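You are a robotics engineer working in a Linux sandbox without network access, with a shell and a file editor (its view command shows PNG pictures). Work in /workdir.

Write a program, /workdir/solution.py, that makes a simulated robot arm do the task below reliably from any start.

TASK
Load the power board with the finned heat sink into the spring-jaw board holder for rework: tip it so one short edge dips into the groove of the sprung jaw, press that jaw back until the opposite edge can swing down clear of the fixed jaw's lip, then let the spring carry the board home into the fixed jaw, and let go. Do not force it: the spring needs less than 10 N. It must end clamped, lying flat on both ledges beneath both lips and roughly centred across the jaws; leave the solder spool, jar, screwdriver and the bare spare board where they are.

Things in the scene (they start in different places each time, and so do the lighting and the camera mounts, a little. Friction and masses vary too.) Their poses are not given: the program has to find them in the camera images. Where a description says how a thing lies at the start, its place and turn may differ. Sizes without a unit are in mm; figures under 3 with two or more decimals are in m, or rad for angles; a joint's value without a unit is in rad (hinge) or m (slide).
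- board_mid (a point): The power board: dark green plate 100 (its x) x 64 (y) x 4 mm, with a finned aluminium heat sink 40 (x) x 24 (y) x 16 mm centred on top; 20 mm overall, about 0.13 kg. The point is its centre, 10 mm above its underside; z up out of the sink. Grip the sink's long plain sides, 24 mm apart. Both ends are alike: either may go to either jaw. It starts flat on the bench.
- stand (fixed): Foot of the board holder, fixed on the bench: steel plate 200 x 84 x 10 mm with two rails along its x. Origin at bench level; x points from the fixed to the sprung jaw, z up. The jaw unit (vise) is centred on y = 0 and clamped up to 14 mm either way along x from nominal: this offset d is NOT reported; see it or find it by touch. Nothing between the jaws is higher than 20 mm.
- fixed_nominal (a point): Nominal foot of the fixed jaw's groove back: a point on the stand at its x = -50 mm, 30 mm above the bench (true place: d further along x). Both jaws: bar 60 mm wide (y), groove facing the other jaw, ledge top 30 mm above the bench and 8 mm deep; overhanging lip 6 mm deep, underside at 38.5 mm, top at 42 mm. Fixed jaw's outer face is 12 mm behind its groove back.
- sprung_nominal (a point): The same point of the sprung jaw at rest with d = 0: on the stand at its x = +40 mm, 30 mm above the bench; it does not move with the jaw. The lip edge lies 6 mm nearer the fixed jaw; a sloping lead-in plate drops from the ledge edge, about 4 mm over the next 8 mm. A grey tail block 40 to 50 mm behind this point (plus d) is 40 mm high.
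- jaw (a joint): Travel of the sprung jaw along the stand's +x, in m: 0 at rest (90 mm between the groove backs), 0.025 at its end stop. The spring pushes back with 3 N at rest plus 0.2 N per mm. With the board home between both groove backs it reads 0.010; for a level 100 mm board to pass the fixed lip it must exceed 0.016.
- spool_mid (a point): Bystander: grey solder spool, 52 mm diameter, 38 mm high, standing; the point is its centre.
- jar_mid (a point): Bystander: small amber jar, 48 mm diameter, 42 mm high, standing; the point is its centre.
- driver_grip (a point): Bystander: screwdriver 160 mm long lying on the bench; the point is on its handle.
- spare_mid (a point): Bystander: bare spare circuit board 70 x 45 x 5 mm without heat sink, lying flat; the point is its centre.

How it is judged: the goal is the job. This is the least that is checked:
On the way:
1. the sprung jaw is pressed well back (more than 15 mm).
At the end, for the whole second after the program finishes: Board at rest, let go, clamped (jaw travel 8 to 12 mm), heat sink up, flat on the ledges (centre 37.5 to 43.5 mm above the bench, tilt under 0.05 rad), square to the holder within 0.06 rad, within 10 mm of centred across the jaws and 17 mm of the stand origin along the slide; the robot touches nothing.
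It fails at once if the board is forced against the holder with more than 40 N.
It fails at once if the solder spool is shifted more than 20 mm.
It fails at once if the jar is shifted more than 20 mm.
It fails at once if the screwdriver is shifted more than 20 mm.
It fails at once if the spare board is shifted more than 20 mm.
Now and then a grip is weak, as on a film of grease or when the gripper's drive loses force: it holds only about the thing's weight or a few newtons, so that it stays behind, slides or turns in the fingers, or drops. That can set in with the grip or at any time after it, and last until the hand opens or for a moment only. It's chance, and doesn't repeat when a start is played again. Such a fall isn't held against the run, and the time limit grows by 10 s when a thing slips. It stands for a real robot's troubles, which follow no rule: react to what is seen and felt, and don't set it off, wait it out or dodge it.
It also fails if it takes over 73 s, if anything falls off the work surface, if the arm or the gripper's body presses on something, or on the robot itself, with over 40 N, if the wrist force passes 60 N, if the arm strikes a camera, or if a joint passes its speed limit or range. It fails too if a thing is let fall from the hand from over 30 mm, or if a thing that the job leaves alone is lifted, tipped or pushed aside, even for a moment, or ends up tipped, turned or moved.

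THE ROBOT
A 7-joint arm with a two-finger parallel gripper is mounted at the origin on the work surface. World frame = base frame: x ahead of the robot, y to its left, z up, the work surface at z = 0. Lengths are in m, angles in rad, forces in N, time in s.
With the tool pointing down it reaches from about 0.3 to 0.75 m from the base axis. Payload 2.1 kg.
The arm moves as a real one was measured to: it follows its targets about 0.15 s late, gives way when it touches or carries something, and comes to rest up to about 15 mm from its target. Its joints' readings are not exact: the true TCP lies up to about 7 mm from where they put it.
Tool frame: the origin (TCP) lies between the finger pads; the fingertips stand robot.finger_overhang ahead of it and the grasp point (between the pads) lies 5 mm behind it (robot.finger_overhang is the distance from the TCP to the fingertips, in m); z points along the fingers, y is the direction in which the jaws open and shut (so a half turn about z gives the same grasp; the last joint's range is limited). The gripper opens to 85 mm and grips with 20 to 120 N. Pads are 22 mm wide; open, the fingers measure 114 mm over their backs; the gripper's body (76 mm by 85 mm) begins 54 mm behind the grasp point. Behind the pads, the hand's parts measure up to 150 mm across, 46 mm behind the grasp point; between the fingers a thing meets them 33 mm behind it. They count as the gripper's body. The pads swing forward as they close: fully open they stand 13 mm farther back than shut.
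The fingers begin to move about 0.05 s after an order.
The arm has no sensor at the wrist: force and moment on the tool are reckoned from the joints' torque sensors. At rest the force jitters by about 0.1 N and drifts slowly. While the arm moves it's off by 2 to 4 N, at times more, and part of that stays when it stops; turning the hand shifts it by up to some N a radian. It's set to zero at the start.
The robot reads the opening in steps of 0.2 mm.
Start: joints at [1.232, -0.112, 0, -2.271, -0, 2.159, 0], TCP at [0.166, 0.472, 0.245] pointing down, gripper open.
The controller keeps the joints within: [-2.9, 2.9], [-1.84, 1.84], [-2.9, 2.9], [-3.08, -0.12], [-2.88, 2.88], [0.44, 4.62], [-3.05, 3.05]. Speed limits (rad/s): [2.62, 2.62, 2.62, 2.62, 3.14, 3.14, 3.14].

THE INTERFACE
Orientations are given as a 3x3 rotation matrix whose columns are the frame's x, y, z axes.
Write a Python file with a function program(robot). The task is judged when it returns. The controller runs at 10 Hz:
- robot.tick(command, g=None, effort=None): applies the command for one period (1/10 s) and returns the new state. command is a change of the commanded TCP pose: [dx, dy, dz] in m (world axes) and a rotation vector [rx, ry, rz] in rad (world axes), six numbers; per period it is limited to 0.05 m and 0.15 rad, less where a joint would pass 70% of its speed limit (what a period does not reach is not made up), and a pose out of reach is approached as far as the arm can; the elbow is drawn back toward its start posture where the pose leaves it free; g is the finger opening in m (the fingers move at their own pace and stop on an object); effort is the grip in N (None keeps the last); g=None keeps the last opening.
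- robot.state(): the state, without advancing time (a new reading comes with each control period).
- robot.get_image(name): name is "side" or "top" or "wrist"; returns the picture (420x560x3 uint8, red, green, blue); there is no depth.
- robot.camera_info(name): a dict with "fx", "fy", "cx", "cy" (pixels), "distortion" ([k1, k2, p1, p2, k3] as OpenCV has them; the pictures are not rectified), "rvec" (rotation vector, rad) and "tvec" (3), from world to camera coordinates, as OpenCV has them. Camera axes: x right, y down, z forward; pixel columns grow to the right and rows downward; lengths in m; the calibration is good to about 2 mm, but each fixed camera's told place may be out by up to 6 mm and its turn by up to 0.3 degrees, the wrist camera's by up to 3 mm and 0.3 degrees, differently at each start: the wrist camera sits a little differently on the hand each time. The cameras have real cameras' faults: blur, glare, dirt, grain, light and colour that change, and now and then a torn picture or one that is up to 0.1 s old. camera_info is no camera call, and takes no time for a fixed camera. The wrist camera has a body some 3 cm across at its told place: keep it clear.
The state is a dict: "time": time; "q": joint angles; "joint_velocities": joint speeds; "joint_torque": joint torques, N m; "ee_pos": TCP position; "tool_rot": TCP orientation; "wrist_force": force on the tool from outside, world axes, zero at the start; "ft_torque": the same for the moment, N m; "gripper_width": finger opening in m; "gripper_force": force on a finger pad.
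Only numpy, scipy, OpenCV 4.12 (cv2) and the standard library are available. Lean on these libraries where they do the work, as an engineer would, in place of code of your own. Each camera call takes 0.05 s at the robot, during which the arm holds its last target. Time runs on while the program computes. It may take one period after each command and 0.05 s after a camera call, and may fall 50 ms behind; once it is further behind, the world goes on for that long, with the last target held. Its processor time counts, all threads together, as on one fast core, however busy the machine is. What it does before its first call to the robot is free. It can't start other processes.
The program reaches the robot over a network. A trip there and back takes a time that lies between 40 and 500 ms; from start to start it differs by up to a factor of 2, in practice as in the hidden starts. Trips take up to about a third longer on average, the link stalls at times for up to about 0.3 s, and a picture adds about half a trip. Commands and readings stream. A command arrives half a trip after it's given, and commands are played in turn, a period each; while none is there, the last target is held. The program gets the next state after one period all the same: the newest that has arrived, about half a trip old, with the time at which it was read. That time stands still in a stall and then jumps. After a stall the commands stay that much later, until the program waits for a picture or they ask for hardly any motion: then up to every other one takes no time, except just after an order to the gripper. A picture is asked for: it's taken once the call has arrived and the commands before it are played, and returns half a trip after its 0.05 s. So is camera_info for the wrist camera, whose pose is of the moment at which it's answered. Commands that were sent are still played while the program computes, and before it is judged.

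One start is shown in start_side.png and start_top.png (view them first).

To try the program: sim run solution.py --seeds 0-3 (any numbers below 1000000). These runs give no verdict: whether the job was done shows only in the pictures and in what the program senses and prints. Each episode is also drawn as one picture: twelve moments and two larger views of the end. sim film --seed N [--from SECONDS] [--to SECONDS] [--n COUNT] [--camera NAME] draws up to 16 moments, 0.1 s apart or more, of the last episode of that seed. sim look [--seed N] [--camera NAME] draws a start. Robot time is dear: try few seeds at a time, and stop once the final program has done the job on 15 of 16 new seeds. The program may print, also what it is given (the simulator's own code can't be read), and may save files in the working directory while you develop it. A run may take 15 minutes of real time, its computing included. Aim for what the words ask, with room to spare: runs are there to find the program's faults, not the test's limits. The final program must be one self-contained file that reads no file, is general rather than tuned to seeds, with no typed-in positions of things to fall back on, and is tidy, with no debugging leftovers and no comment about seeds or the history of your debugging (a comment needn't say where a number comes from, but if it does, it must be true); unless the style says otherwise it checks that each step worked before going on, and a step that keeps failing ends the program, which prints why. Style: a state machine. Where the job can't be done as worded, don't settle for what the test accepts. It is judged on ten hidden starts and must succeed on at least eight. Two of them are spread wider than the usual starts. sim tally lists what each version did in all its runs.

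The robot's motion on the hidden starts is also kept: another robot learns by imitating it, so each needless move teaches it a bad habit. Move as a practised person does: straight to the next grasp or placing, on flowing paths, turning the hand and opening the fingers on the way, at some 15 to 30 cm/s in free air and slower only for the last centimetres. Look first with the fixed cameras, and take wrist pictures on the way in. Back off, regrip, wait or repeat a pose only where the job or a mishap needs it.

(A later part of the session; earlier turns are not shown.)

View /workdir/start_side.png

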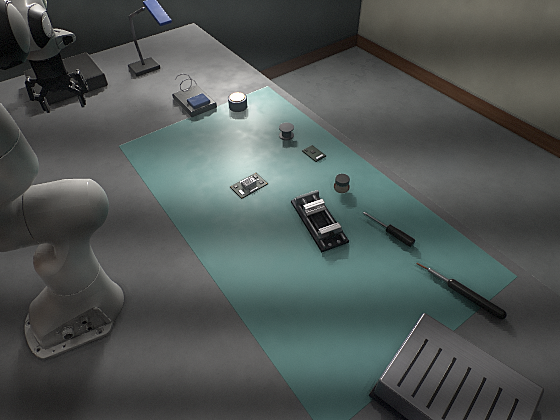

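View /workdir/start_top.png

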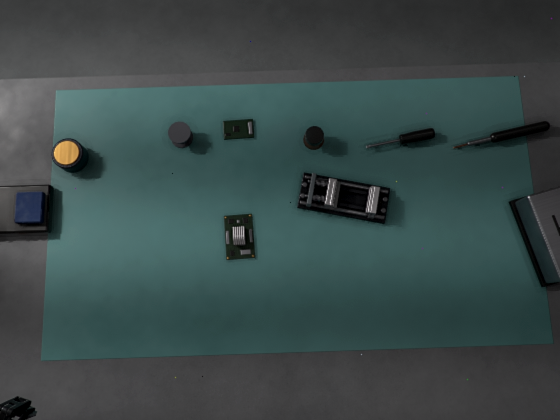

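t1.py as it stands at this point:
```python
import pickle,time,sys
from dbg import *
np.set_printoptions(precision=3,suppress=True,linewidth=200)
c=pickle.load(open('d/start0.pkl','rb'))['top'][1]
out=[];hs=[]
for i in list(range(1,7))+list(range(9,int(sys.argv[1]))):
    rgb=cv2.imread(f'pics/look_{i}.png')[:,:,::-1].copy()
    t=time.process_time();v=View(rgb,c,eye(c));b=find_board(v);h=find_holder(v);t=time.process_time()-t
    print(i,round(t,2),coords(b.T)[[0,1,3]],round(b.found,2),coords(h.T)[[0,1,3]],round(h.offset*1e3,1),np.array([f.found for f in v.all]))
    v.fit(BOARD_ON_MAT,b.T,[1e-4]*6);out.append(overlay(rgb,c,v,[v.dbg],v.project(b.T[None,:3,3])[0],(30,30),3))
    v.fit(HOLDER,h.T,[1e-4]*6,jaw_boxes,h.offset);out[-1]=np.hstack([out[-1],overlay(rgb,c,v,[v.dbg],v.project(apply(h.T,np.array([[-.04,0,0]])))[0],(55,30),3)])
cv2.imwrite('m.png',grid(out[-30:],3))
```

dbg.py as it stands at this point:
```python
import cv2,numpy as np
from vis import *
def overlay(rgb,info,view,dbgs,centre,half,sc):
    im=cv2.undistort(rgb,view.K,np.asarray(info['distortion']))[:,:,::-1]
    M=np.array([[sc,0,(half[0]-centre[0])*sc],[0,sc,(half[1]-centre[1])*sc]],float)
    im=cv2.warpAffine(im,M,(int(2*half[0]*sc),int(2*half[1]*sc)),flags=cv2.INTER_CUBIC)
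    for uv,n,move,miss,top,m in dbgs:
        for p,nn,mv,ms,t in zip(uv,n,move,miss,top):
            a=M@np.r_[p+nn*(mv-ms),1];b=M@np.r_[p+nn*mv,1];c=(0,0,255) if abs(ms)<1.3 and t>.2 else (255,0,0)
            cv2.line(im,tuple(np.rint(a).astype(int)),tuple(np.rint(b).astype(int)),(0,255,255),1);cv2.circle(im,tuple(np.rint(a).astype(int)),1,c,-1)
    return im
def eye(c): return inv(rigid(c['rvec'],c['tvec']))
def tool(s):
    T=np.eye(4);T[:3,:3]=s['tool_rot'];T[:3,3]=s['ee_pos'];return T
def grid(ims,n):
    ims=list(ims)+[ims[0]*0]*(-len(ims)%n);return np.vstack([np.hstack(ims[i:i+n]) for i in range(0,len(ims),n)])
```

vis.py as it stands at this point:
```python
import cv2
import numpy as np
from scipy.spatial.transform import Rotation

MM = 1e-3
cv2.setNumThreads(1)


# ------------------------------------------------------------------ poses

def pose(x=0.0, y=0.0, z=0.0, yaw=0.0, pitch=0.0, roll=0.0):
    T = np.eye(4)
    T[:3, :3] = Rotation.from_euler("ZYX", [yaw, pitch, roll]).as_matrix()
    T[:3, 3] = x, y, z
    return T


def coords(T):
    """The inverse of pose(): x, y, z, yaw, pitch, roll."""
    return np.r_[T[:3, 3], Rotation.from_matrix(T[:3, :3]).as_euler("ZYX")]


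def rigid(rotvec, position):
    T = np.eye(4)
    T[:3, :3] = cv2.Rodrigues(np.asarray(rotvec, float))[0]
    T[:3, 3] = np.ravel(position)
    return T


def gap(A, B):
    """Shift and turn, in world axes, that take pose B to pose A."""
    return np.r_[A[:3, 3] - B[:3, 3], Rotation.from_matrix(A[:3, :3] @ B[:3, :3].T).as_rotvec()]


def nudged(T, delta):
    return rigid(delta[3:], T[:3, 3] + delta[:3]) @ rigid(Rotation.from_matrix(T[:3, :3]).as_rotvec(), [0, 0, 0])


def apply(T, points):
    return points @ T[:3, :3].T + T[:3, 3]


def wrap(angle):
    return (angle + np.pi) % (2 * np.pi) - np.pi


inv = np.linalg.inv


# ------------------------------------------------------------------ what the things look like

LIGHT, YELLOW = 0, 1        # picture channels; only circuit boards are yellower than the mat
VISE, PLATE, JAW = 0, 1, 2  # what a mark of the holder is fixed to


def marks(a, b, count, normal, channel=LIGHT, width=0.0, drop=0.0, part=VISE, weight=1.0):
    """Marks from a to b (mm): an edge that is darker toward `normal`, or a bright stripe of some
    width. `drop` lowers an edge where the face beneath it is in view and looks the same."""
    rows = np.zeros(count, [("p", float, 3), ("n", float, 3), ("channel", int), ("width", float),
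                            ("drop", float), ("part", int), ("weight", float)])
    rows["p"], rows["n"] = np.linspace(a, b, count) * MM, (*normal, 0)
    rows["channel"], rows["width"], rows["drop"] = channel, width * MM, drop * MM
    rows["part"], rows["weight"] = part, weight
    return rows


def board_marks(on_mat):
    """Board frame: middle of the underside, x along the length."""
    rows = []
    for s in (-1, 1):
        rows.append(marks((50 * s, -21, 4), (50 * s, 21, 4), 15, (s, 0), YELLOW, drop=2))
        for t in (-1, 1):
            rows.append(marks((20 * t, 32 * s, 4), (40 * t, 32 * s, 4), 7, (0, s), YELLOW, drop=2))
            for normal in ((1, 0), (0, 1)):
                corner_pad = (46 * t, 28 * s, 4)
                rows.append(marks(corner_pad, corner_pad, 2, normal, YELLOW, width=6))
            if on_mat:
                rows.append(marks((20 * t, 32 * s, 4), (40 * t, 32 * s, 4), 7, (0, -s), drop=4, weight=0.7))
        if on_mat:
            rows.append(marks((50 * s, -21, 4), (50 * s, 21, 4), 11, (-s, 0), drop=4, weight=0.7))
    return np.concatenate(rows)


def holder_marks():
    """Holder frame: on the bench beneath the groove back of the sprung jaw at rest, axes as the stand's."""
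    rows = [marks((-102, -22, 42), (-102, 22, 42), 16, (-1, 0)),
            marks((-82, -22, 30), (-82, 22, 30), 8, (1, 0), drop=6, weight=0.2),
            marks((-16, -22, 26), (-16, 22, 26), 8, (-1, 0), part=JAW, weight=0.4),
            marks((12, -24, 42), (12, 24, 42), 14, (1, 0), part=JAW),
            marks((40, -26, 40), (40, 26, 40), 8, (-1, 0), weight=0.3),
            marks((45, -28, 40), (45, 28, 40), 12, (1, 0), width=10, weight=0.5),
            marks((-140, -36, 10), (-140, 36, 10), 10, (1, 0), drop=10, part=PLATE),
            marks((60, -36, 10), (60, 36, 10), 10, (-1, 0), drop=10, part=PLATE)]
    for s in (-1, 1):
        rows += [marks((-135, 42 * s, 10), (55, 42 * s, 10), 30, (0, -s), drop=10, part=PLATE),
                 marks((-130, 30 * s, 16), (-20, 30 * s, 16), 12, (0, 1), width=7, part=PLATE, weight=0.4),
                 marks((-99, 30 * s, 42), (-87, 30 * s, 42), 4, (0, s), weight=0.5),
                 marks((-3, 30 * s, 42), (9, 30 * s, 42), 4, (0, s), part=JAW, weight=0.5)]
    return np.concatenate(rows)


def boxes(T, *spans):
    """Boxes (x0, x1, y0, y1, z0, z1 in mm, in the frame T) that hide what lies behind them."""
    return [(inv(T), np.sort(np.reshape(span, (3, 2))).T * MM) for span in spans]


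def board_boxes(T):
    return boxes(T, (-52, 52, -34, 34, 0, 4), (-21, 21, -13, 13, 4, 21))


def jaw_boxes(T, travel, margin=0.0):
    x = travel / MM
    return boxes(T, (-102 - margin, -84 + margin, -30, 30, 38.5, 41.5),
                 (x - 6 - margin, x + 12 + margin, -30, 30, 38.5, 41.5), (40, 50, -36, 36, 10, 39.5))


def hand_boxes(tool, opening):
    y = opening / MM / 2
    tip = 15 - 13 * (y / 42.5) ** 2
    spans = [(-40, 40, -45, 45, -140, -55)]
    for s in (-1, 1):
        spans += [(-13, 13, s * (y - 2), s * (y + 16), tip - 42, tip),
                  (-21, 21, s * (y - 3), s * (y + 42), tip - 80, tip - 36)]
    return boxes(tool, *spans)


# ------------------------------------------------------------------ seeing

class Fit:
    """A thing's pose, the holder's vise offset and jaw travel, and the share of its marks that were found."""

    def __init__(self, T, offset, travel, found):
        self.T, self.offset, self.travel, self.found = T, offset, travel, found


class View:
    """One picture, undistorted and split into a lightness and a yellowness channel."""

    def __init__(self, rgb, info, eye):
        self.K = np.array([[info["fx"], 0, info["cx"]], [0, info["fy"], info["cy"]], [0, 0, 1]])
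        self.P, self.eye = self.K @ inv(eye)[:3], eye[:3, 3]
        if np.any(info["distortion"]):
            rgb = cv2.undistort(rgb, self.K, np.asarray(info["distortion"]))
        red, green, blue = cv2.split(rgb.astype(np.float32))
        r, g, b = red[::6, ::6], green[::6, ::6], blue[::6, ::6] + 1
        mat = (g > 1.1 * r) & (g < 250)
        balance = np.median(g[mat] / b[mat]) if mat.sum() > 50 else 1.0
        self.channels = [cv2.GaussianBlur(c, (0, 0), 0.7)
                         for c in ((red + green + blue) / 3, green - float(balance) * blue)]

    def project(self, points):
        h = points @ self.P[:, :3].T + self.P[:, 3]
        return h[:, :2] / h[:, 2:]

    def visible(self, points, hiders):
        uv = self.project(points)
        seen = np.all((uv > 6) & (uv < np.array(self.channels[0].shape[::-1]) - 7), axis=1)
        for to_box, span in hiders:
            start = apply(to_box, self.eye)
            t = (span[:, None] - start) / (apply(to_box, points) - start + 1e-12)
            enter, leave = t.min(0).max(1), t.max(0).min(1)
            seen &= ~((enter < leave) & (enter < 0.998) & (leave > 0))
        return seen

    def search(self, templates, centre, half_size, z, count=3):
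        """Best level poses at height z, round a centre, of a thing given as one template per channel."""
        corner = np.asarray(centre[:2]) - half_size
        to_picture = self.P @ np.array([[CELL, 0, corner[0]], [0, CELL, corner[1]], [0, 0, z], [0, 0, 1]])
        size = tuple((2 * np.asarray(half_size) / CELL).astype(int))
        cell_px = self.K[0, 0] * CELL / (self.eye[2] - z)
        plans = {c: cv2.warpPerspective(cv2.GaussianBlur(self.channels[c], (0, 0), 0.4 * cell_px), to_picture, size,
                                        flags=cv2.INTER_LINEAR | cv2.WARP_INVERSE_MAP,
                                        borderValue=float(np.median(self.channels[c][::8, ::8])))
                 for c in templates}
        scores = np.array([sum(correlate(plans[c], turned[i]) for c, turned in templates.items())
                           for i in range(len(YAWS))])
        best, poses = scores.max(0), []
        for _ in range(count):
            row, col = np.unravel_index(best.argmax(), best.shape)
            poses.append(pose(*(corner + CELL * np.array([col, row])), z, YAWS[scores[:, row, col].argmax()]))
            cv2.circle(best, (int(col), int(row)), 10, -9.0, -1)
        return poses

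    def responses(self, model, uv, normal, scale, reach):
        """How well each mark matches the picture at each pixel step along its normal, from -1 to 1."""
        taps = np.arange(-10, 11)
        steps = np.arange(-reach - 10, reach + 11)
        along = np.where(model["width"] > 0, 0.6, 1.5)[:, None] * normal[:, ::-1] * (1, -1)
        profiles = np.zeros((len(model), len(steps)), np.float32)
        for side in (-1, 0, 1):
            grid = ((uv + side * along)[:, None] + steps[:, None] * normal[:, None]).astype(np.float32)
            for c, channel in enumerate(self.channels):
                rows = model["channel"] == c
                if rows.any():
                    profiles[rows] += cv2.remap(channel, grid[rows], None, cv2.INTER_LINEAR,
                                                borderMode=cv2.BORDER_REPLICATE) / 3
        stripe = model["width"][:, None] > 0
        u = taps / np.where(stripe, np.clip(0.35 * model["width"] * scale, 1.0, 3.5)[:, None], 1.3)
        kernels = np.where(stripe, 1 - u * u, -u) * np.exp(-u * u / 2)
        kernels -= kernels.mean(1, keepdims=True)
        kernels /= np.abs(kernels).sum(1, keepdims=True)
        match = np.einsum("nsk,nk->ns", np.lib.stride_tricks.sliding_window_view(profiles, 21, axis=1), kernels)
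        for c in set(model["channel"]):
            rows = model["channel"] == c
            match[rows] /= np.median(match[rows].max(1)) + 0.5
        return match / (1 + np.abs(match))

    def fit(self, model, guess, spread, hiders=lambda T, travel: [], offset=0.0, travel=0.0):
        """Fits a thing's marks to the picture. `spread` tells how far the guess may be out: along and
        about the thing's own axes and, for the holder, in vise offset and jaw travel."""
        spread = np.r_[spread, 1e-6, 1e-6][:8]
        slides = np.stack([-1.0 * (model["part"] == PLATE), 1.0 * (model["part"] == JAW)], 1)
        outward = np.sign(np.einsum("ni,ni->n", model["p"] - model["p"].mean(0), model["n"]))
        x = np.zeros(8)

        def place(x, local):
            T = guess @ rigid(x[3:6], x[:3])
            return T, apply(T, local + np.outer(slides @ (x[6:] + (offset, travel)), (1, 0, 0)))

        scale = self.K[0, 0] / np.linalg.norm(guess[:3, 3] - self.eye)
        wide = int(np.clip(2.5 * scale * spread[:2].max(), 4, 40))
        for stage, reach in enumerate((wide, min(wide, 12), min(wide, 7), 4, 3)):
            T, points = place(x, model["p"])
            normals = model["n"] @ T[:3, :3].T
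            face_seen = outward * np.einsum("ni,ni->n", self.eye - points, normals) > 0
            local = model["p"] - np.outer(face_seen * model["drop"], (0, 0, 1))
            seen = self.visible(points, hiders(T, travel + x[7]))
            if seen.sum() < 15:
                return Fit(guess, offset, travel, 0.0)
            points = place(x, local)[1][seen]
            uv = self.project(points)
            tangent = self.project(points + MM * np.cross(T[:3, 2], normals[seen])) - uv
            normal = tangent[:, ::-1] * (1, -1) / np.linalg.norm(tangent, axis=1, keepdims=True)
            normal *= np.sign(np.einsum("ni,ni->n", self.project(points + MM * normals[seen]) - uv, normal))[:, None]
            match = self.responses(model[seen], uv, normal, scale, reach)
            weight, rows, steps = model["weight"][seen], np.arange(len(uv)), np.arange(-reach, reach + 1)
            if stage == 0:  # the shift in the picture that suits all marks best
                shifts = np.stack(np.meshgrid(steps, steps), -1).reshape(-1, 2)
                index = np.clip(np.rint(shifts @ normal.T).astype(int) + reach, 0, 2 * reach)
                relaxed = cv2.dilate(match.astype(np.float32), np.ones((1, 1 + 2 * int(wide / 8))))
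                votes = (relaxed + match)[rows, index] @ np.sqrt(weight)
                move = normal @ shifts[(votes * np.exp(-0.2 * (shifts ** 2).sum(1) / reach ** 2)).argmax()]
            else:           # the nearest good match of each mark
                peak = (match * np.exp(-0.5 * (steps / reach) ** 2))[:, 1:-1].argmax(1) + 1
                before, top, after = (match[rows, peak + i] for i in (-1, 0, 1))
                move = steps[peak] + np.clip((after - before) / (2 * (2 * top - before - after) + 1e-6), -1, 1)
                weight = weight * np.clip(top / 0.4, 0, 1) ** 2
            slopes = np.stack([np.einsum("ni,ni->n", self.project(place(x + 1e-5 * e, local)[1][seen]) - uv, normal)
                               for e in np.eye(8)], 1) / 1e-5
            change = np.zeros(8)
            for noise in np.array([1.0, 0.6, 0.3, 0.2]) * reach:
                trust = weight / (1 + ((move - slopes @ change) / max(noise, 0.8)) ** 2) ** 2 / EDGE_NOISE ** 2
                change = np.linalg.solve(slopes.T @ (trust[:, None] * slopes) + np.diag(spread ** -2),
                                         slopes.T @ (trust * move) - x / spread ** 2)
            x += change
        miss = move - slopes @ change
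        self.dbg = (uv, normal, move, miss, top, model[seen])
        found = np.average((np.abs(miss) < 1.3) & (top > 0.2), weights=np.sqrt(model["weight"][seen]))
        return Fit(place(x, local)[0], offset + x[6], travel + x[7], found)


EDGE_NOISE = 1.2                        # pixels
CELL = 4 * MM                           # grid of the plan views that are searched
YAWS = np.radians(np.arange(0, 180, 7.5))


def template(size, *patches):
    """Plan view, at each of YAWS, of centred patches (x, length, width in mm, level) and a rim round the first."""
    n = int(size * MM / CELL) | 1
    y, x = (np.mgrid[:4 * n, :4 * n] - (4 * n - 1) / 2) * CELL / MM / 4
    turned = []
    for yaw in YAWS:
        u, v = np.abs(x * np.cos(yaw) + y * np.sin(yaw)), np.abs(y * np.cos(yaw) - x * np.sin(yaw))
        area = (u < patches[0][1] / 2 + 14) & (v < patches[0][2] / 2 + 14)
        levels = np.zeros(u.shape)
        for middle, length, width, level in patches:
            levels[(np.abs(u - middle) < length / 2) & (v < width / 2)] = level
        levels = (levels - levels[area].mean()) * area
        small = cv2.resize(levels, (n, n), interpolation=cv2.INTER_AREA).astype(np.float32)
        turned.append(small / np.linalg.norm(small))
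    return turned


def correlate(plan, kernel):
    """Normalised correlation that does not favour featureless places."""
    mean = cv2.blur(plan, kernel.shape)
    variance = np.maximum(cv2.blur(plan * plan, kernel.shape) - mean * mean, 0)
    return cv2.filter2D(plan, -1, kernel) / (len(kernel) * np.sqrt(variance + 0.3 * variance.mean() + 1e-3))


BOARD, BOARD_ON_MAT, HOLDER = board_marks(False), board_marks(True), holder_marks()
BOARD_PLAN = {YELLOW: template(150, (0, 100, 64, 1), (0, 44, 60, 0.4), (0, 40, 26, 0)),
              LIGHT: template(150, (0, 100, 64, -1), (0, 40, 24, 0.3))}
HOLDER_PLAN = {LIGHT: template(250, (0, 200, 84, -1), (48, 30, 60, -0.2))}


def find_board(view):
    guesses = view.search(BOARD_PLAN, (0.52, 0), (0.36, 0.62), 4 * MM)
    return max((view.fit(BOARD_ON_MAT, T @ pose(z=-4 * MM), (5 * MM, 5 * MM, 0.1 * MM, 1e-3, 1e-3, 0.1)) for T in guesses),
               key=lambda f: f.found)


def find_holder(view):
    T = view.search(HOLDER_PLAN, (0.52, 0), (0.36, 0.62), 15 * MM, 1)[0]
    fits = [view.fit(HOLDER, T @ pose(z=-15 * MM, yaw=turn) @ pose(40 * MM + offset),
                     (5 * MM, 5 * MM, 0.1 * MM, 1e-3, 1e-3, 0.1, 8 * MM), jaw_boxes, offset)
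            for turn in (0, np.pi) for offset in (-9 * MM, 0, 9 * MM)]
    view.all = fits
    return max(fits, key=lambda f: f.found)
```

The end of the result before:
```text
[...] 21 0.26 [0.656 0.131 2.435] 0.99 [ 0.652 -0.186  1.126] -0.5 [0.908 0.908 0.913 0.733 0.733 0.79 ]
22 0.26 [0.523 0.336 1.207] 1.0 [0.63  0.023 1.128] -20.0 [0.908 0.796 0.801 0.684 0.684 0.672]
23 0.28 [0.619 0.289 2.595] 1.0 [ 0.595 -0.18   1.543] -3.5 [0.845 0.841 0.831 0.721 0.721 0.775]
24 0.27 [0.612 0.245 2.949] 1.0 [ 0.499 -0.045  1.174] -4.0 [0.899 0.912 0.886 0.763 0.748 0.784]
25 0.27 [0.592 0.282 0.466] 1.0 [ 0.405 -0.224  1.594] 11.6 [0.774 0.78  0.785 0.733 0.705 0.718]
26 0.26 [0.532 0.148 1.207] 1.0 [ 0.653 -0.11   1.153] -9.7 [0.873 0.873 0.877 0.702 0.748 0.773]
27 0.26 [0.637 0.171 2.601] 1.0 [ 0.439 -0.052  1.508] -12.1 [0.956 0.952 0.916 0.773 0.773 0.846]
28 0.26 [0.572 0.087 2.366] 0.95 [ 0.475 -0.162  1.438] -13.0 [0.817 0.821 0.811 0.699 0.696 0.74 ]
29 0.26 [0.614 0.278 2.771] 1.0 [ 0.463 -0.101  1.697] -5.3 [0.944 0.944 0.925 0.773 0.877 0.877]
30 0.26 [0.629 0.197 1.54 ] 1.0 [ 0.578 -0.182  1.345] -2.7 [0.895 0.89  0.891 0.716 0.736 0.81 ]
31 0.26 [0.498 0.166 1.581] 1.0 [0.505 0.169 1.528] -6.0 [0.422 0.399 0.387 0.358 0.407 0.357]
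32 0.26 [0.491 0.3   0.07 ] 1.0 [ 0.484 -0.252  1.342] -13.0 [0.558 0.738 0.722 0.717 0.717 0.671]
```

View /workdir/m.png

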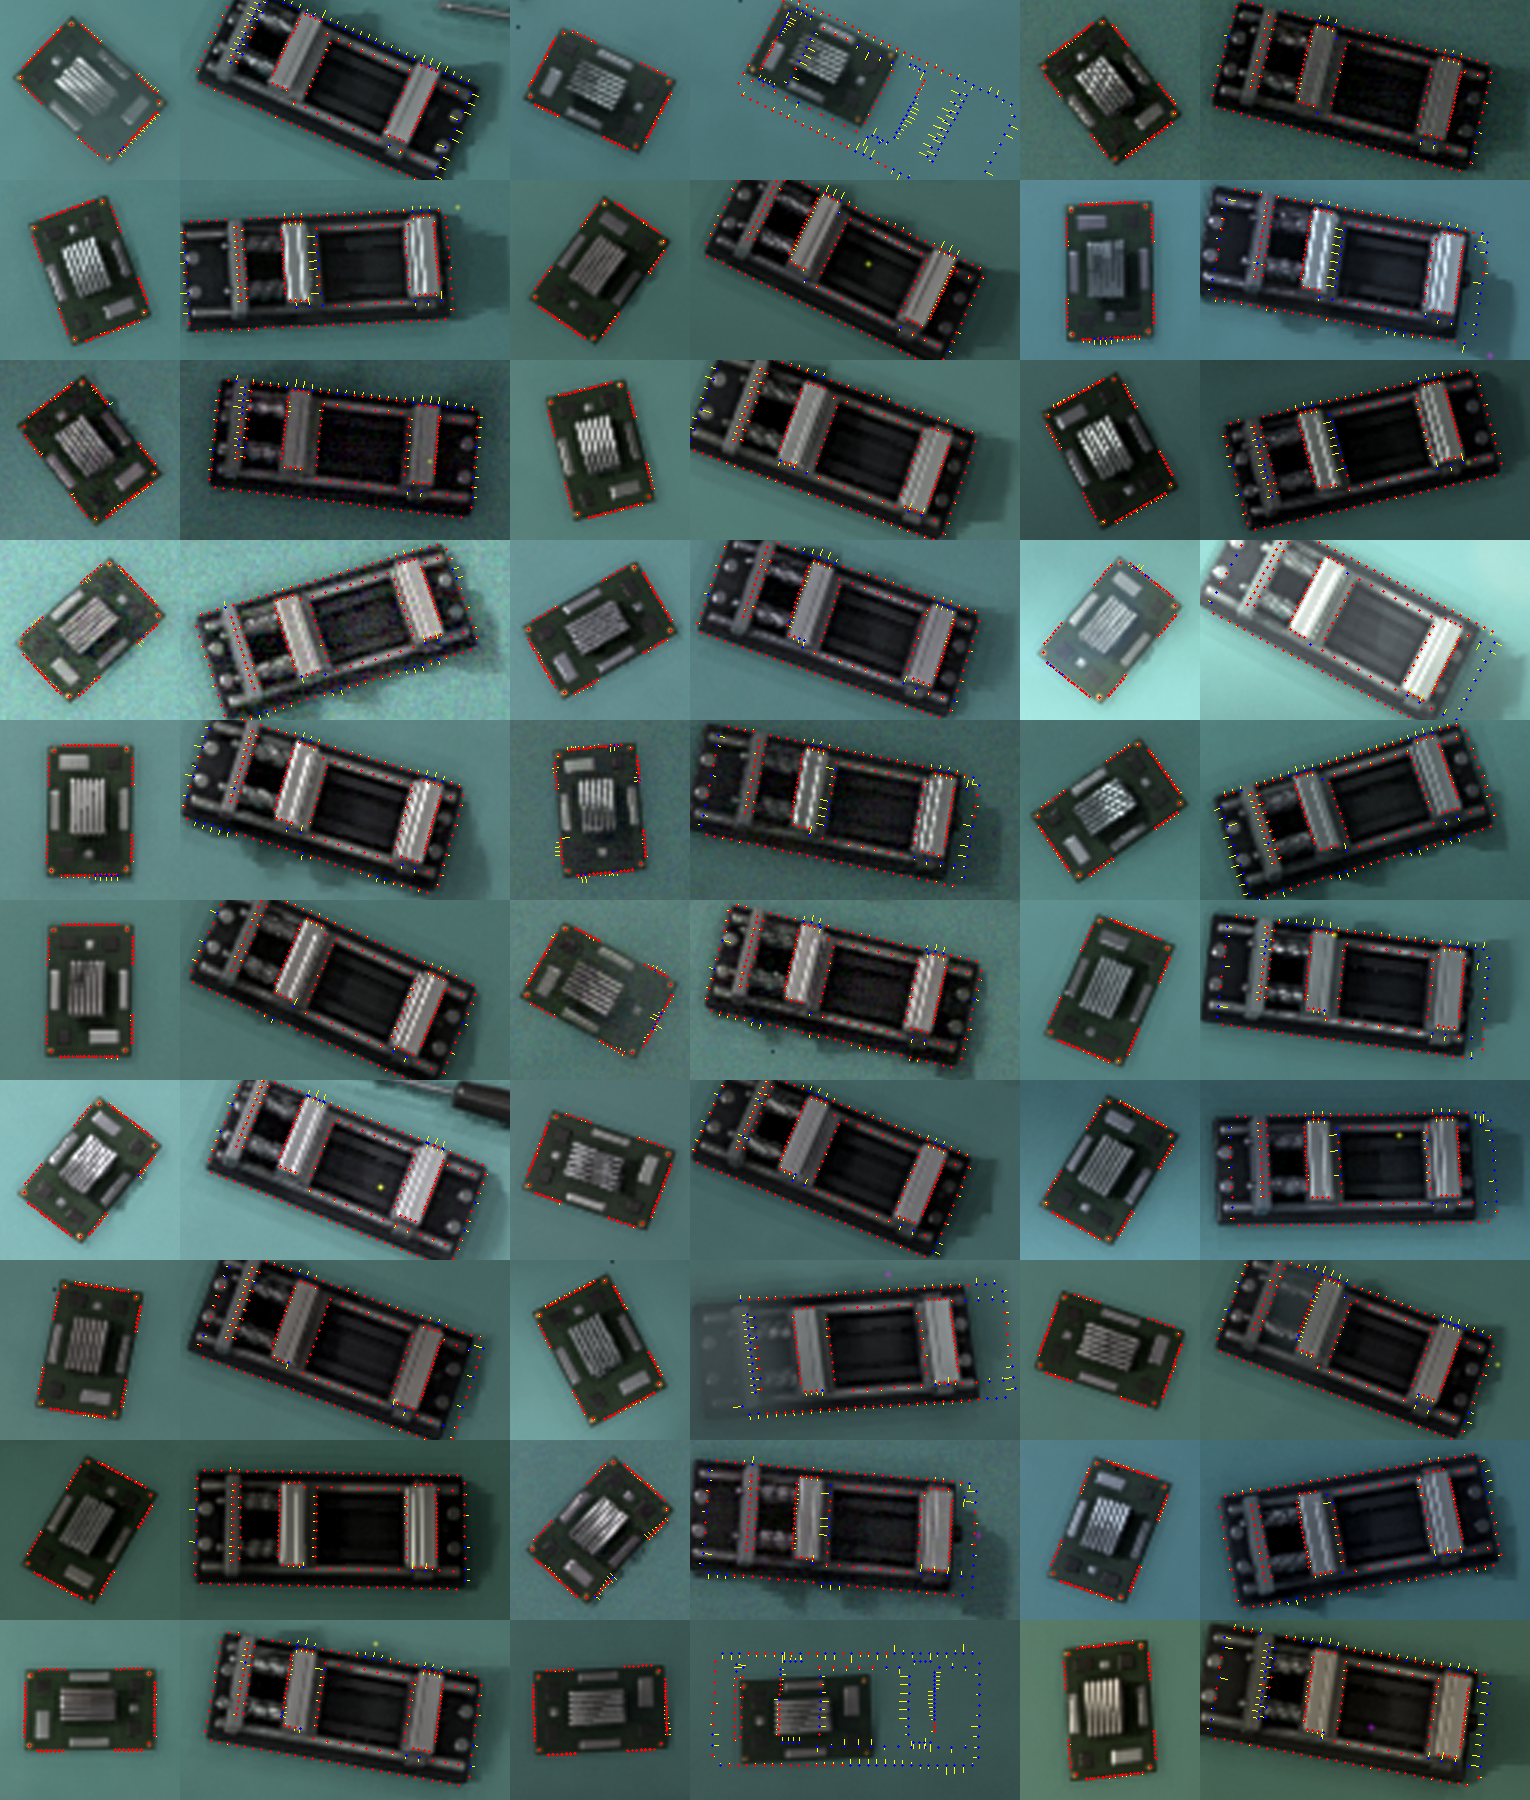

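```bash
cd /workdir; python3 - <<'E'
s=open('vis.py').read()
s=s.replace("LIGHT, YELLOW = 0, 1        # picture channels; only circuit boards are yellower than the mat","LIGHT, YELLOW, TEAL = 0, 1, 2  # picture channels")
s=s.replace("green - float(balance) * blue)]","green - float(balance) * blue, green - red)]")
s=s.replace("(-140, -36, 10), (-140, 36, 10)","(-130, -36, 10), (-130, 36, 10)").replace("(60, -36, 10), (60, 36, 10)","(70, -36, 10), (70, 36, 10)").replace("(-135, 42 * s, 10), (55, 42 * s, 10)","(-125, 42 * s, 10), (65, 42 * s, 10)").replace("(-130, 30 * s, 16)","(-120, 30 * s, 16)")
s=s.replace("{LIGHT: template(250, (0, 200, 84, -1), (48, 30, 60, -0.2))}","{TEAL: template(250, (0, 200, 84, -1))}").replace("pose(40 * MM + offset)","pose(30 * MM + offset)")
open('vis.py','w').write(s)
E
for s in $(seq 30 59); do sim look --seed $s --camera top >/dev/null; done; python3 t1.py 63 | cut -c1-150
cat > t2.py <<'E'
import pickle,time,sys
from dbg import *
np.set_printoptions(precision=1,suppress=True,linewidth=200)
L,P,b,by,st,sy=pickle.load(open('d/e2.pkl','rb'))
H=pose(*st,sy);B=pose(*b,by);out=[]
for k,(rgb,c,s) in enumerate(P):
    t=time.process_time();v=View(rgb,c,eye(c));T=tool(s);hb=hand_boxes(T,s['gripper_width']);d=[]
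    if k<3: f=v.fit(BOARD_ON_MAT,B@pose(.008,-.006,0.003,.05),(.008,.008,.005,.01,.01,.1),lambda T,t:hb+board_boxes(T)[1:]);print(k,coords(f.T)*1e3,round(f.found,2),coords(inv(T@pose(roll=np.pi))@f.T)*1e3);d.append(v.dbg)
    else:
        g=T@pose(roll=np.pi)@pose(z=-.021) if k<9 else H@pose(-.05,0,.037,0,.13)
        f=v.fit(BOARD,g,(.008,.004,.005,.01,.1,.02) if k<9 else (.008,.008,.01,.1,.1,.1),lambda T,t:hb+board_boxes(T)[1:]);d.append(v.dbg)
        h=v.fit(HOLDER,H@pose(.007,-.005,0,.02),(.008,.008,.004,.005,.005,.03,.004,.01),lambda T,t:hb+board_boxes(f.T)+jaw_boxes(T,t),.004);d.append(v.dbg)
        print(k,'inhand',coords(inv(T@pose(roll=np.pi))@f.T)*1e3,round(f.found,2),'holder',coords(inv(H)@h.T)*1e3,round(h.offset*1e3,1),round(h.travel*1e3,1),round(h.found,2),'front',coords(inv(h.T)@f.T@pose(.05))*1e3,round(time.process_time()-t,3))
    out.append(overlay(rgb,c,v,d,(330,200),(100,180),2))
cv2.imwrite('m2.png',grid([out[i] for i in(0,2,3,5,6,8,9,10)],4))
E
python3 t2.py
```

View /workdir/m.png

View /workdir/m2.png

```text
1 0.38 [0.563 0.25  0.8  ] 0.94 [ 0.678 -0.023  1.092] -0.6 [0.704 0.711 0.709 0.456 0.456 0.612]
2 0.39 [0.609 0.209 1.081] 1.0 [ 0.423 -0.057  1.982] -10.1 [0.891 0.881 0.628 0.726 0.733 0.744]
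3 0.4 [0.576 0.293 0.638] 1.0 [ 0.554 -0.101  1.269] -2.0 [0.947 0.942 0.942 0.706 0.712 0.623]
4 0.42 [0.533 0.201 0.334] 1.0 [ 0.574 -0.118  1.578] -12.6 [0.905 0.911 0.659 0.697 0.691 0.667]
5 0.28 [0.597 0.153 2.495] 1.0 [ 0.636 -0.203  1.051] -1.8 [0.955 0.942 0.923 0.722 0.717 0.623]
6 0.28 [0.418 0.257 0.012] 0.97 [ 0.54  -0.166  1.345] -15.8 [0.813 0.823 0.578 0.542 0.614 0.601]
9 0.27 [0.582 0.315 0.641] 0.99 [ 0.639 -0.144  1.404] 8.0 [0.81  0.822 0.862 0.551 0.505 0.786]
10 0.27 [0.645 0.129 0.211] 1.0 [0.446 0.006 1.174] -12.2 [0.898 0.884 0.884 0.635 0.641 0.657]
11 0.27 [0.494 0.305 0.481] 1.0 [ 0.626 -0.13   1.756] 6.6 [0.871 0.88  0.894 0.656 0.651 0.828]
12 0.27 [0.58  0.14  2.286] 0.96 [ 0.541 -0.094  1.823] 1.8 [0.913 0.911 0.911 0.639 0.685 0.803]
13 0.28 [0.506 0.214 2.069] 1.0 [ 0.555 -0.158  1.178] -4.9 [0.909 0.905 0.886 0.693 0.693 0.717]
14 0.27 [0.594 0.143 2.426] 0.84 [ 0.445 -0.026  1.043] -13.4 [0.975 0.971 0.964 0.709 0.748 0.751]
15 0.27 [ 0.533  0.195 -0.026] 0.96 [ 0.554 -0.077  1.221] -7.7 [0.854 0.861 0.862 0.574 0.59  0.58 ]
16 0.27 [0.622 0.174 0.061] 0.85 [ 0.55  -0.186  1.319] -15.5 [0.862 0.849 0.601 0.622 0.591 0.591]
17 0.27 [0.533 0.316 2.168] 1.0 [ 0.66  -0.065  1.834] 2.2 [0.812 0.815 0.82  0.529 0.526 0.501]
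18 0.27 [ 0.478  0.217 -0.026] 1.0 [ 0.479 -0.123  1.101] -1.3 [0.96  0.961 0.961 0.735 0.738 0.797]
19 0.27 [0.43  0.388 1.057] 0.94 [ 0.638 -0.028  1.288] 0.3 [0.912 0.918 0.918 0.678 0.678 0.81 ]
20 0.27 [0.526 0.205 2.718] 1.0 [ 0.583 -0.229  1.386] -11.0 [0.866 0.855 0.878 0.602 0.574 0.572]
21 0.27 [0.656 0.131 2.435] 0.99 [ 0.652 -0.187  1.126] 8.1 [0.92  0.913 0.913 0.678 0.772 0.778]
22 0.28 [0.523 0.336 1.207] 1.0 [0.631 0.024 1.128] -9.8 [0.901 0.913 0.889 0.684 0.69  0.673]
23 0.27 [0.619 0.289 2.595] 1.0 [ 0.595 -0.18   1.542] -7.4 [0.949 0.949 0.949 0.734 0.724 0.71 ]
24 0.26 [0.612 0.245 2.949] 1.0 [ 0.499 -0.045  1.173] -2.1 [0.895 0.895 0.924 0.694 0.692 0.694]
25 0.27 [0.592 0.282 0.466] 1.0 [ 0.405 -0.224  1.593] -3.6 [0.804 0.804 0.813 0.584 0.615 0.627]
26 0.26 [0.532 0.148 1.207] 1.0 [ 0.653 -0.111  1.152] -1.5 [0.882 0.877 0.858 0.684 0.669 0.552]
27 0.26 [0.637 0.171 2.601] 1.0 [ 0.439 -0.052  1.508] -2.3 [0.96  0.956 0.956 0.728 0.695 0.814]
28 0.27 [0.572 0.087 2.366] 0.95 [ 0.475 -0.161  1.438] -16.1 [0.861 0.867 0.639 0.54  0.611 0.626]
29 0.27 [0.614 0.278 2.771] 1.0 [ 0.463 -0.101  1.697] 4.4 [0.952 0.952 0.937 0.734 0.742 0.873]
30 0.27 [0.629 0.197 1.54 ] 1.0 [ 0.578 -0.182  1.345] 7.0 [0.901 0.895 0.884 0.654 0.669 0.789]
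31 0.27 [0.498 0.166 1.581] 1.0 [ 0.68  -0.095  1.092] -16.5 [0.85  0.747 0.528 0.605 0.615 0.636]
32 0.26 [0.491 0.3   0.07 ] 1.0 [ 0.484 -0.25   1.341] -6.7 [0.791 0.801 0.536 0.597 0.634 0.581]
33 0.26 [0.479 0.194 2.303] 1.0 [0.422 0.015 1.611] 0.5 [0.8   0.801 0.79  0.606 0.646 0.734]
34 0.26 [0.471 0.205 3.016] 0.97 [ 0.642 -0.088  1.616] 1.3 [0.95  0.95  0.95  0.711 0.706 0.786]
35 0.26 [0.653 0.244 1.487] 1.0 [ 0.523 -0.142  1.392] -1.2 [0.847 0.881 0.88  0.619 0.619 0.773]
36 0.26 [0.544 0.281 2.368] 1.0 [ 0.653 -0.057  1.284] 3.7 [0.646 0.649 0.697 0.474 0.481 0.411]
37 0.27 [0.505 0.259 1.917] 1.0 [ 0.46  -0.103  1.642] -4.9 [0.988 0.988 0.988 0.783 0.783 0.783]
38 0.27 [0.49  0.321 0.234] 1.0 [ 0.503 -0.229  1.949] -18.4 [0.821 0.775 0.522 0.655 0.621 0.623]
39 0.27 [0.412 0.317 1.024] 0.96 [ 0.62 -0.14  1.42] -0.3 [0.944 0.925 0.925 0.658 0.684 0.797]
40 0.27 [0.429 0.132 2.136] 1.0 [ 0.619 -0.106  1.739] -9.2 [0.846 0.875 0.846 0.564 0.564 0.562]
41 0.27 [0.467 0.232 0.599] 0.96 [ 0.628 -0.154  1.625] 7.9 [0.913 0.918 0.918 0.637 0.753 0.723]
42 0.26 [0.5   0.274 1.601] 1.0 [ 0.55  -0.031  1.362] -2.5 [0.962 0.962 0.921 0.742 0.742 0.809]
43 0.26 [0.492 0.189 2.44 ] 1.0 [ 0.526 -0.051  1.114] 0.7 [0.879 0.885 0.873 0.705 0.701 0.565]
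44 0.26 [0.658 0.146 2.106] 1.0 [ 0.557 -0.02   1.827] 10.9 [0.826 0.861 0.867 0.584 0.584 0.772]
45 0.27 [0.485 0.244 0.02 ] 0.99 [ 0.486 -0.114  1.675] -16.7 [0.853 0.847 0.624 0.626 0.626 0.626]
46 0.26 [0.534 0.248 2.712] 1.0 [ 0.507 -0.158  1.82 ] -3.2 [0.826 0.849 0.793 0.615 0.615 0.683]
47 0.26 [0.495 0.363 2.584] 1.0 [ 0.496 -0.239  1.984] -13.2 [0.821 0.821 0.539 0.72  0.699 0.691]
48 0.27 [0.652 0.207 1.995] 1.0 [ 0.541 -0.195  1.811] -0.9 [0.822 0.835 0.836 0.701 0.697 0.766]
49 0.26 [0.575 0.312 1.867] 1.0 [ 0.543 -0.223  1.651] 10.5 [0.912 0.908 0.913 0.71  0.811 0.818]
50 0.26 [0.659 0.314 1.036] 1.0 [ 0.646 -0.093  1.193] 3.6 [0.674 0.677 0.677 0.45  0.589 0.593]
51 0.27 [0.555 0.277 0.609] 1.0 [ 0.624 -0.134  1.679] -1.1 [0.799 0.794 0.798 0.607 0.6   0.787]
52 0.27 [0.608 0.183 0.905] 1.0 [ 0.537 -0.076  1.66 ] 3.1 [0.884 0.895 0.917 0.662 0.634 0.796]
53 0.27 [0.578 0.104 2.301] 0.96 [ 0.588 -0.136  1.974] -4.1 [0.575 0.553 0.572 0.538 0.531 0.518]
54 0.26 [0.612 0.117 0.028] 1.0 [ 0.555 -0.183  1.258] 2.9 [0.883 0.879 0.874 0.711 0.713 0.575]
55 0.27 [0.475 0.341 2.035] 1.0 [ 0.543 -0.17   1.083] -3.5 [0.886 0.892 0.897 0.606 0.635 0.656]
56 0.26 [0.691 0.172 0.044] 1.0 [ 0.535 -0.086  1.934] -8.3 [0.782 0.788 0.532 0.535 0.579 0.555]
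57 0.26 [0.523 0.185 1.94 ] 0.98 [ 0.644 -0.186  1.601] -16.1 [0.84  0.84  0.565 0.618 0.593 0.592]
58 0.27 [0.465 0.258 0.257] 1.0 [ 0.672 -0.052  1.268] -3.5 [0.918 0.918 0.914 0.698 0.702 0.702]
59 0.26 [0.678 0.113 1.915] 1.0 [ 0.638 -0.193  1.753] -1.3 [0.834 0.853 0.877 0.667 0.662 0.792]
60 0.26 [0.448 0.24  2.374] 0.98 [ 0.505 -0.027  1.393] -5.5 [0.956 0.956 0.956 0.682 0.677 0.673]
61 0.27 [0.472 0.279 2.041] 1.0 [ 0.441 -0.052  1.103] 4.3 [0.903 0.896 0.903 0.713 0.704 0.8  ]
62 0.26 [0.41  0.408 3.02 ] 0.98 [0.568 0.034 1.523] -9.7 [0.867 0.893 0.893 0.6   0.613 0.61 ]
0 [557.1 228.2  -2.6 841.2  -0.1  -0.7] 0.78 [  4.4  -1.4 -71.6  -1.4  -1.6  -2. ]
1 [556.2 228.3  -3.  860.8  -0.6  -0.4] 0.78 [  1.3   1.6 -24.3  -5.6  -0.9  -4. ]
2 [555.7 229.2  -3.2 888.5  -0.7  -0.7] 0.75 [  0.7   3.  -24.9  12.8   0.5  -4. ]
3 inhand [ -0.4   2.3 -22.3  -7.7 -21.7   0.2] 0.76 holder [-2.  -1.5  1.4  2.1  0.8 -0.4] 9.4 0.0 0.83 front [ 45.9   0.3  52.9 -15.1 213.1 -14.5] 0.072
4 inhand [ -0.1   3.6 -22.3  -5.2 -28.4   0.4] 0.81 holder [-0.7  2.   1.6  3.4  0.2  0.1] 5.9 0.0 0.96 front [-15.3   0.8  52.1  -9.7 248.7  21. ] 0.061
5 inhand [  0.4   2.6 -23.    0.1 -33.5  -0.3] 0.76 holder [ 1.6 -0.7 -2.3  8.8 -0.5  0. ] 5.3 0.0 0.84 front [-13.3   6.6  35.1   6.8 224.1  -0.9] 0.064
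6 inhand [  0.8   2.5 -22.1  -2.7 -42.5  -0.3] 0.86 holder [ 1.6 -1.1 -1.   3.8 -0.3 -0.3] 5.7 0.0 0.87 front [ 13.6   9.8  32.5  24.8 192.5  -5.4] 0.045
7 inhand [  0.3   2.6 -22.7  -1.2 -17.2  -0.4] 0.81 holder [ 1.8 -0.2 -2.5  3.8 -0.4 -0. ] 5.6 0.0 0.9 front [12.9  0.5 33.5 -4.1 91.2 -7.4] 0.023
8 inhand [ -0.1   2.  -20.9  -8.1   1.9   0.1] 0.84 holder [ 2.3  0.4 -3.1  3.6 -0.6 -0.4] 6.2 0.0 0.93 front [  5.4  -3.2  40.5  -9.8  32.4 -14.6] 0.023
9 inhand [-12.9   2.9 -15.9 -27.2 140.3  19.5] 0.78 holder [ 1.8  0.6 -3.   4.9 -0.5 -0. ] 5.3 0.0 0.95 front [ -9.2  -2.1  32.5 -34.4 160.8   0.2] 0.023
10 inhand [-16.4   9.2 -72.3  -1.7 182.3  58.9] 0.87 holder [ 1.  -1.2 -1.6 -1.6 -0.3 -0.1] 5.5 0.0 0.87 front [-10.1   0.3  28.4  -9.1 192.5  15. ] 0.022
```

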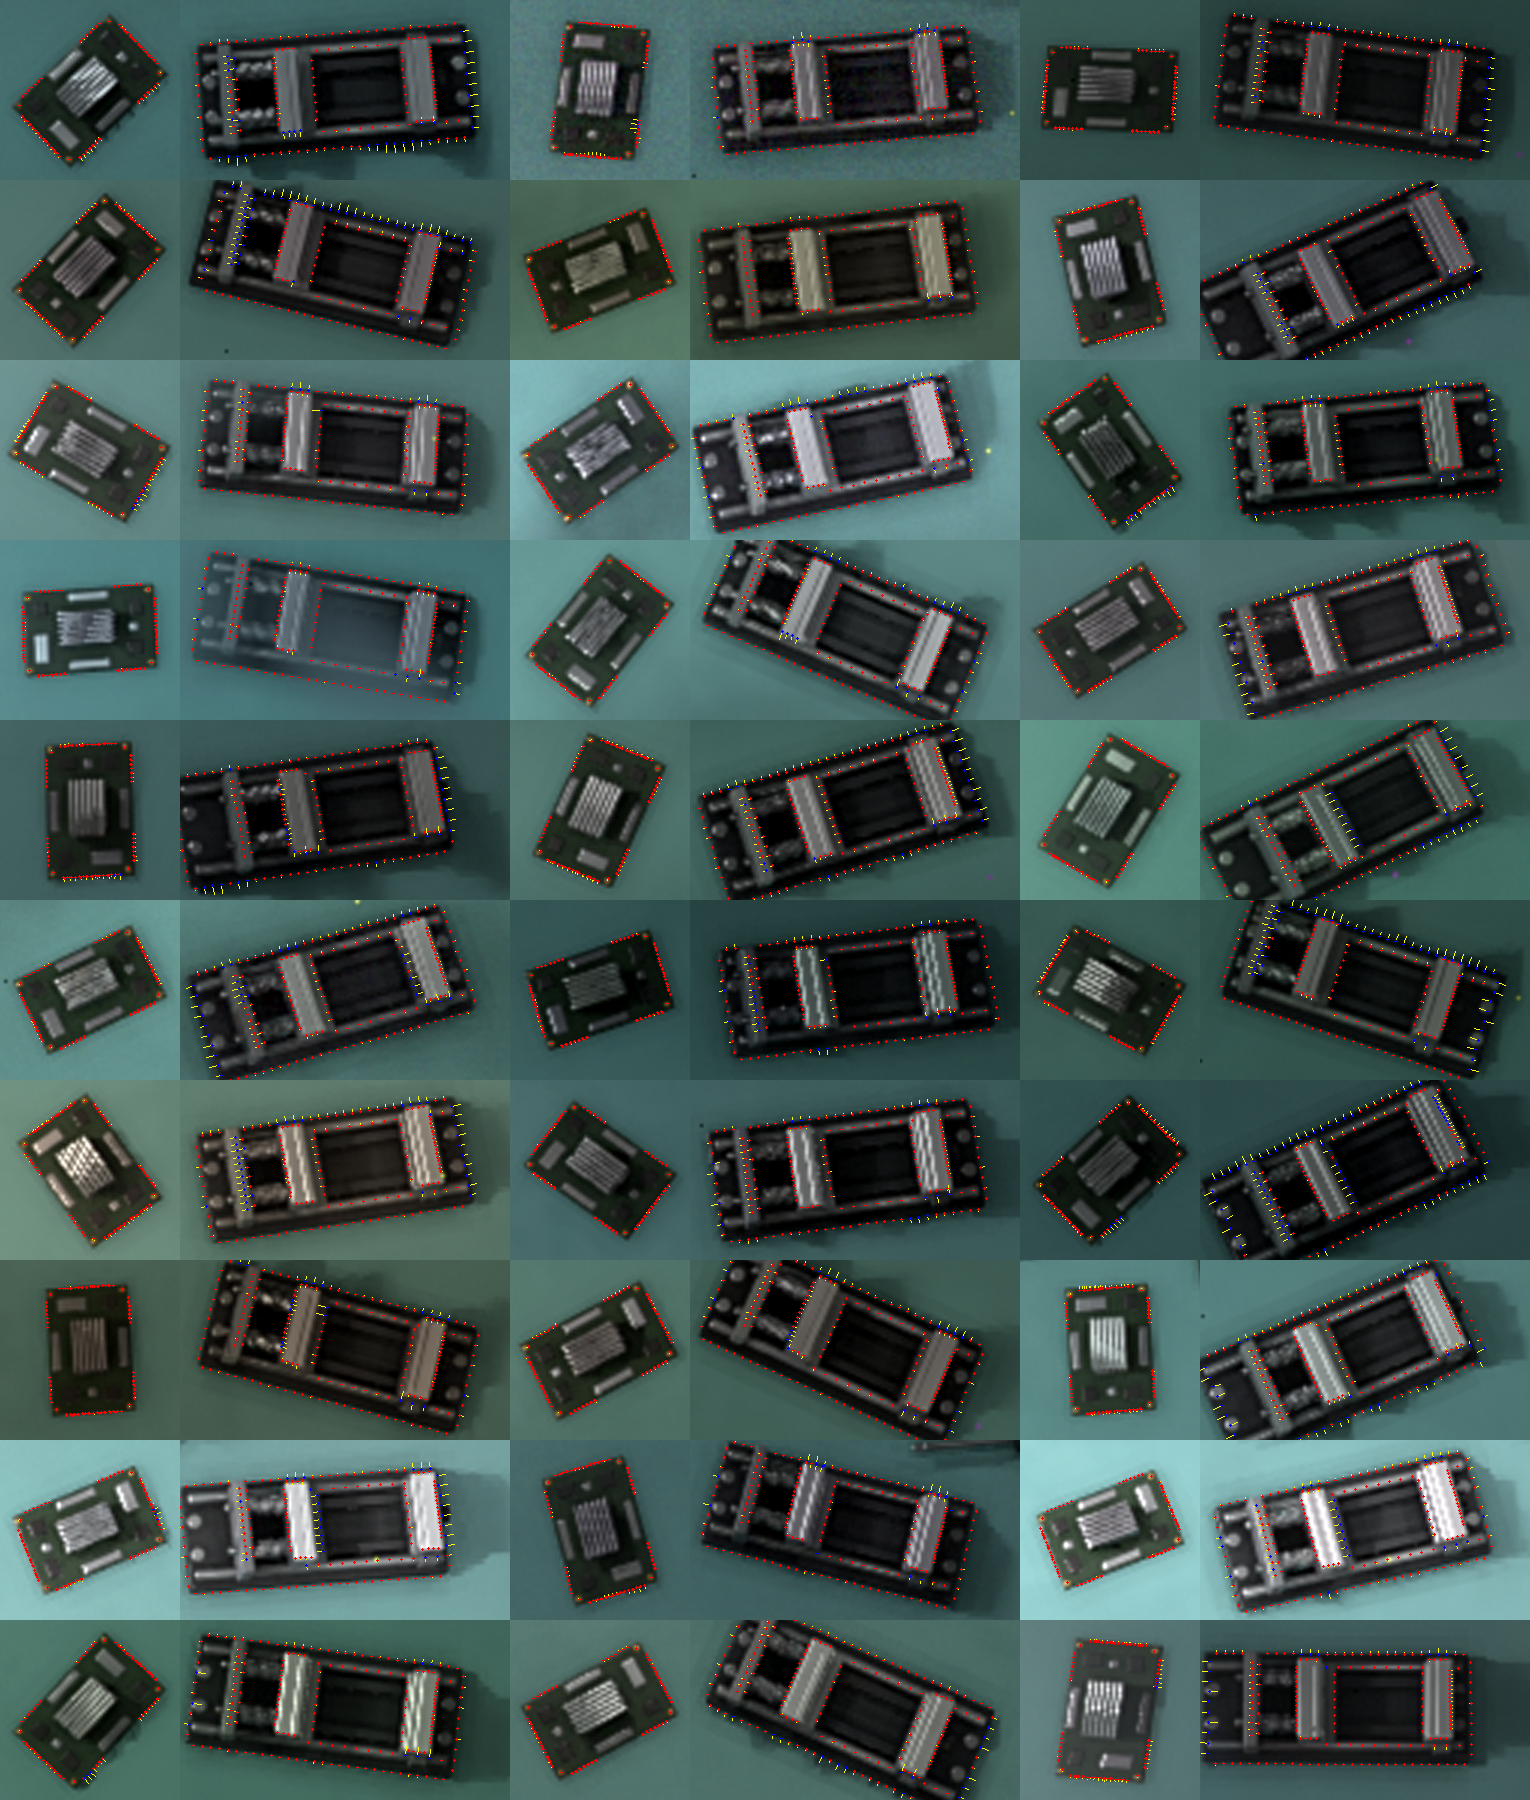

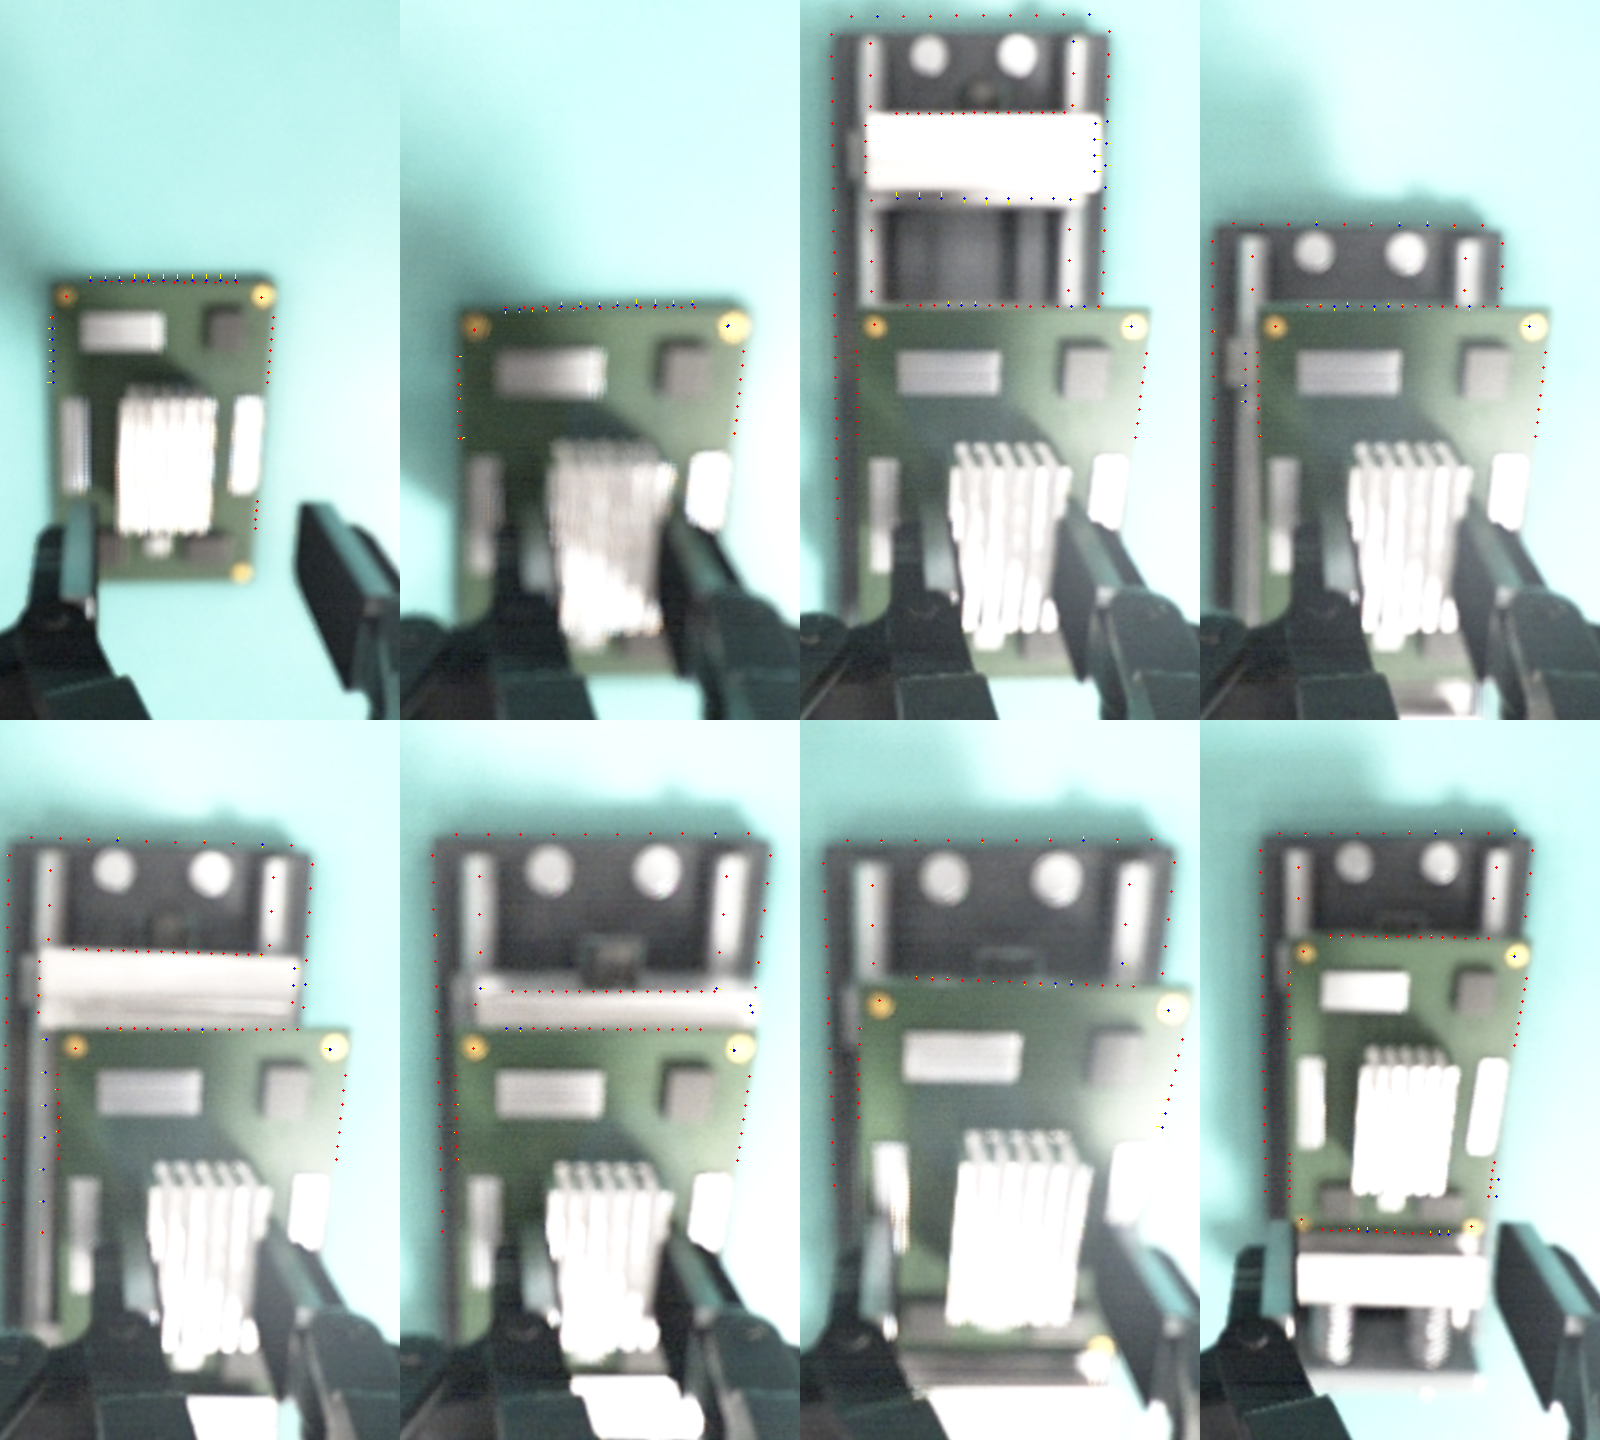

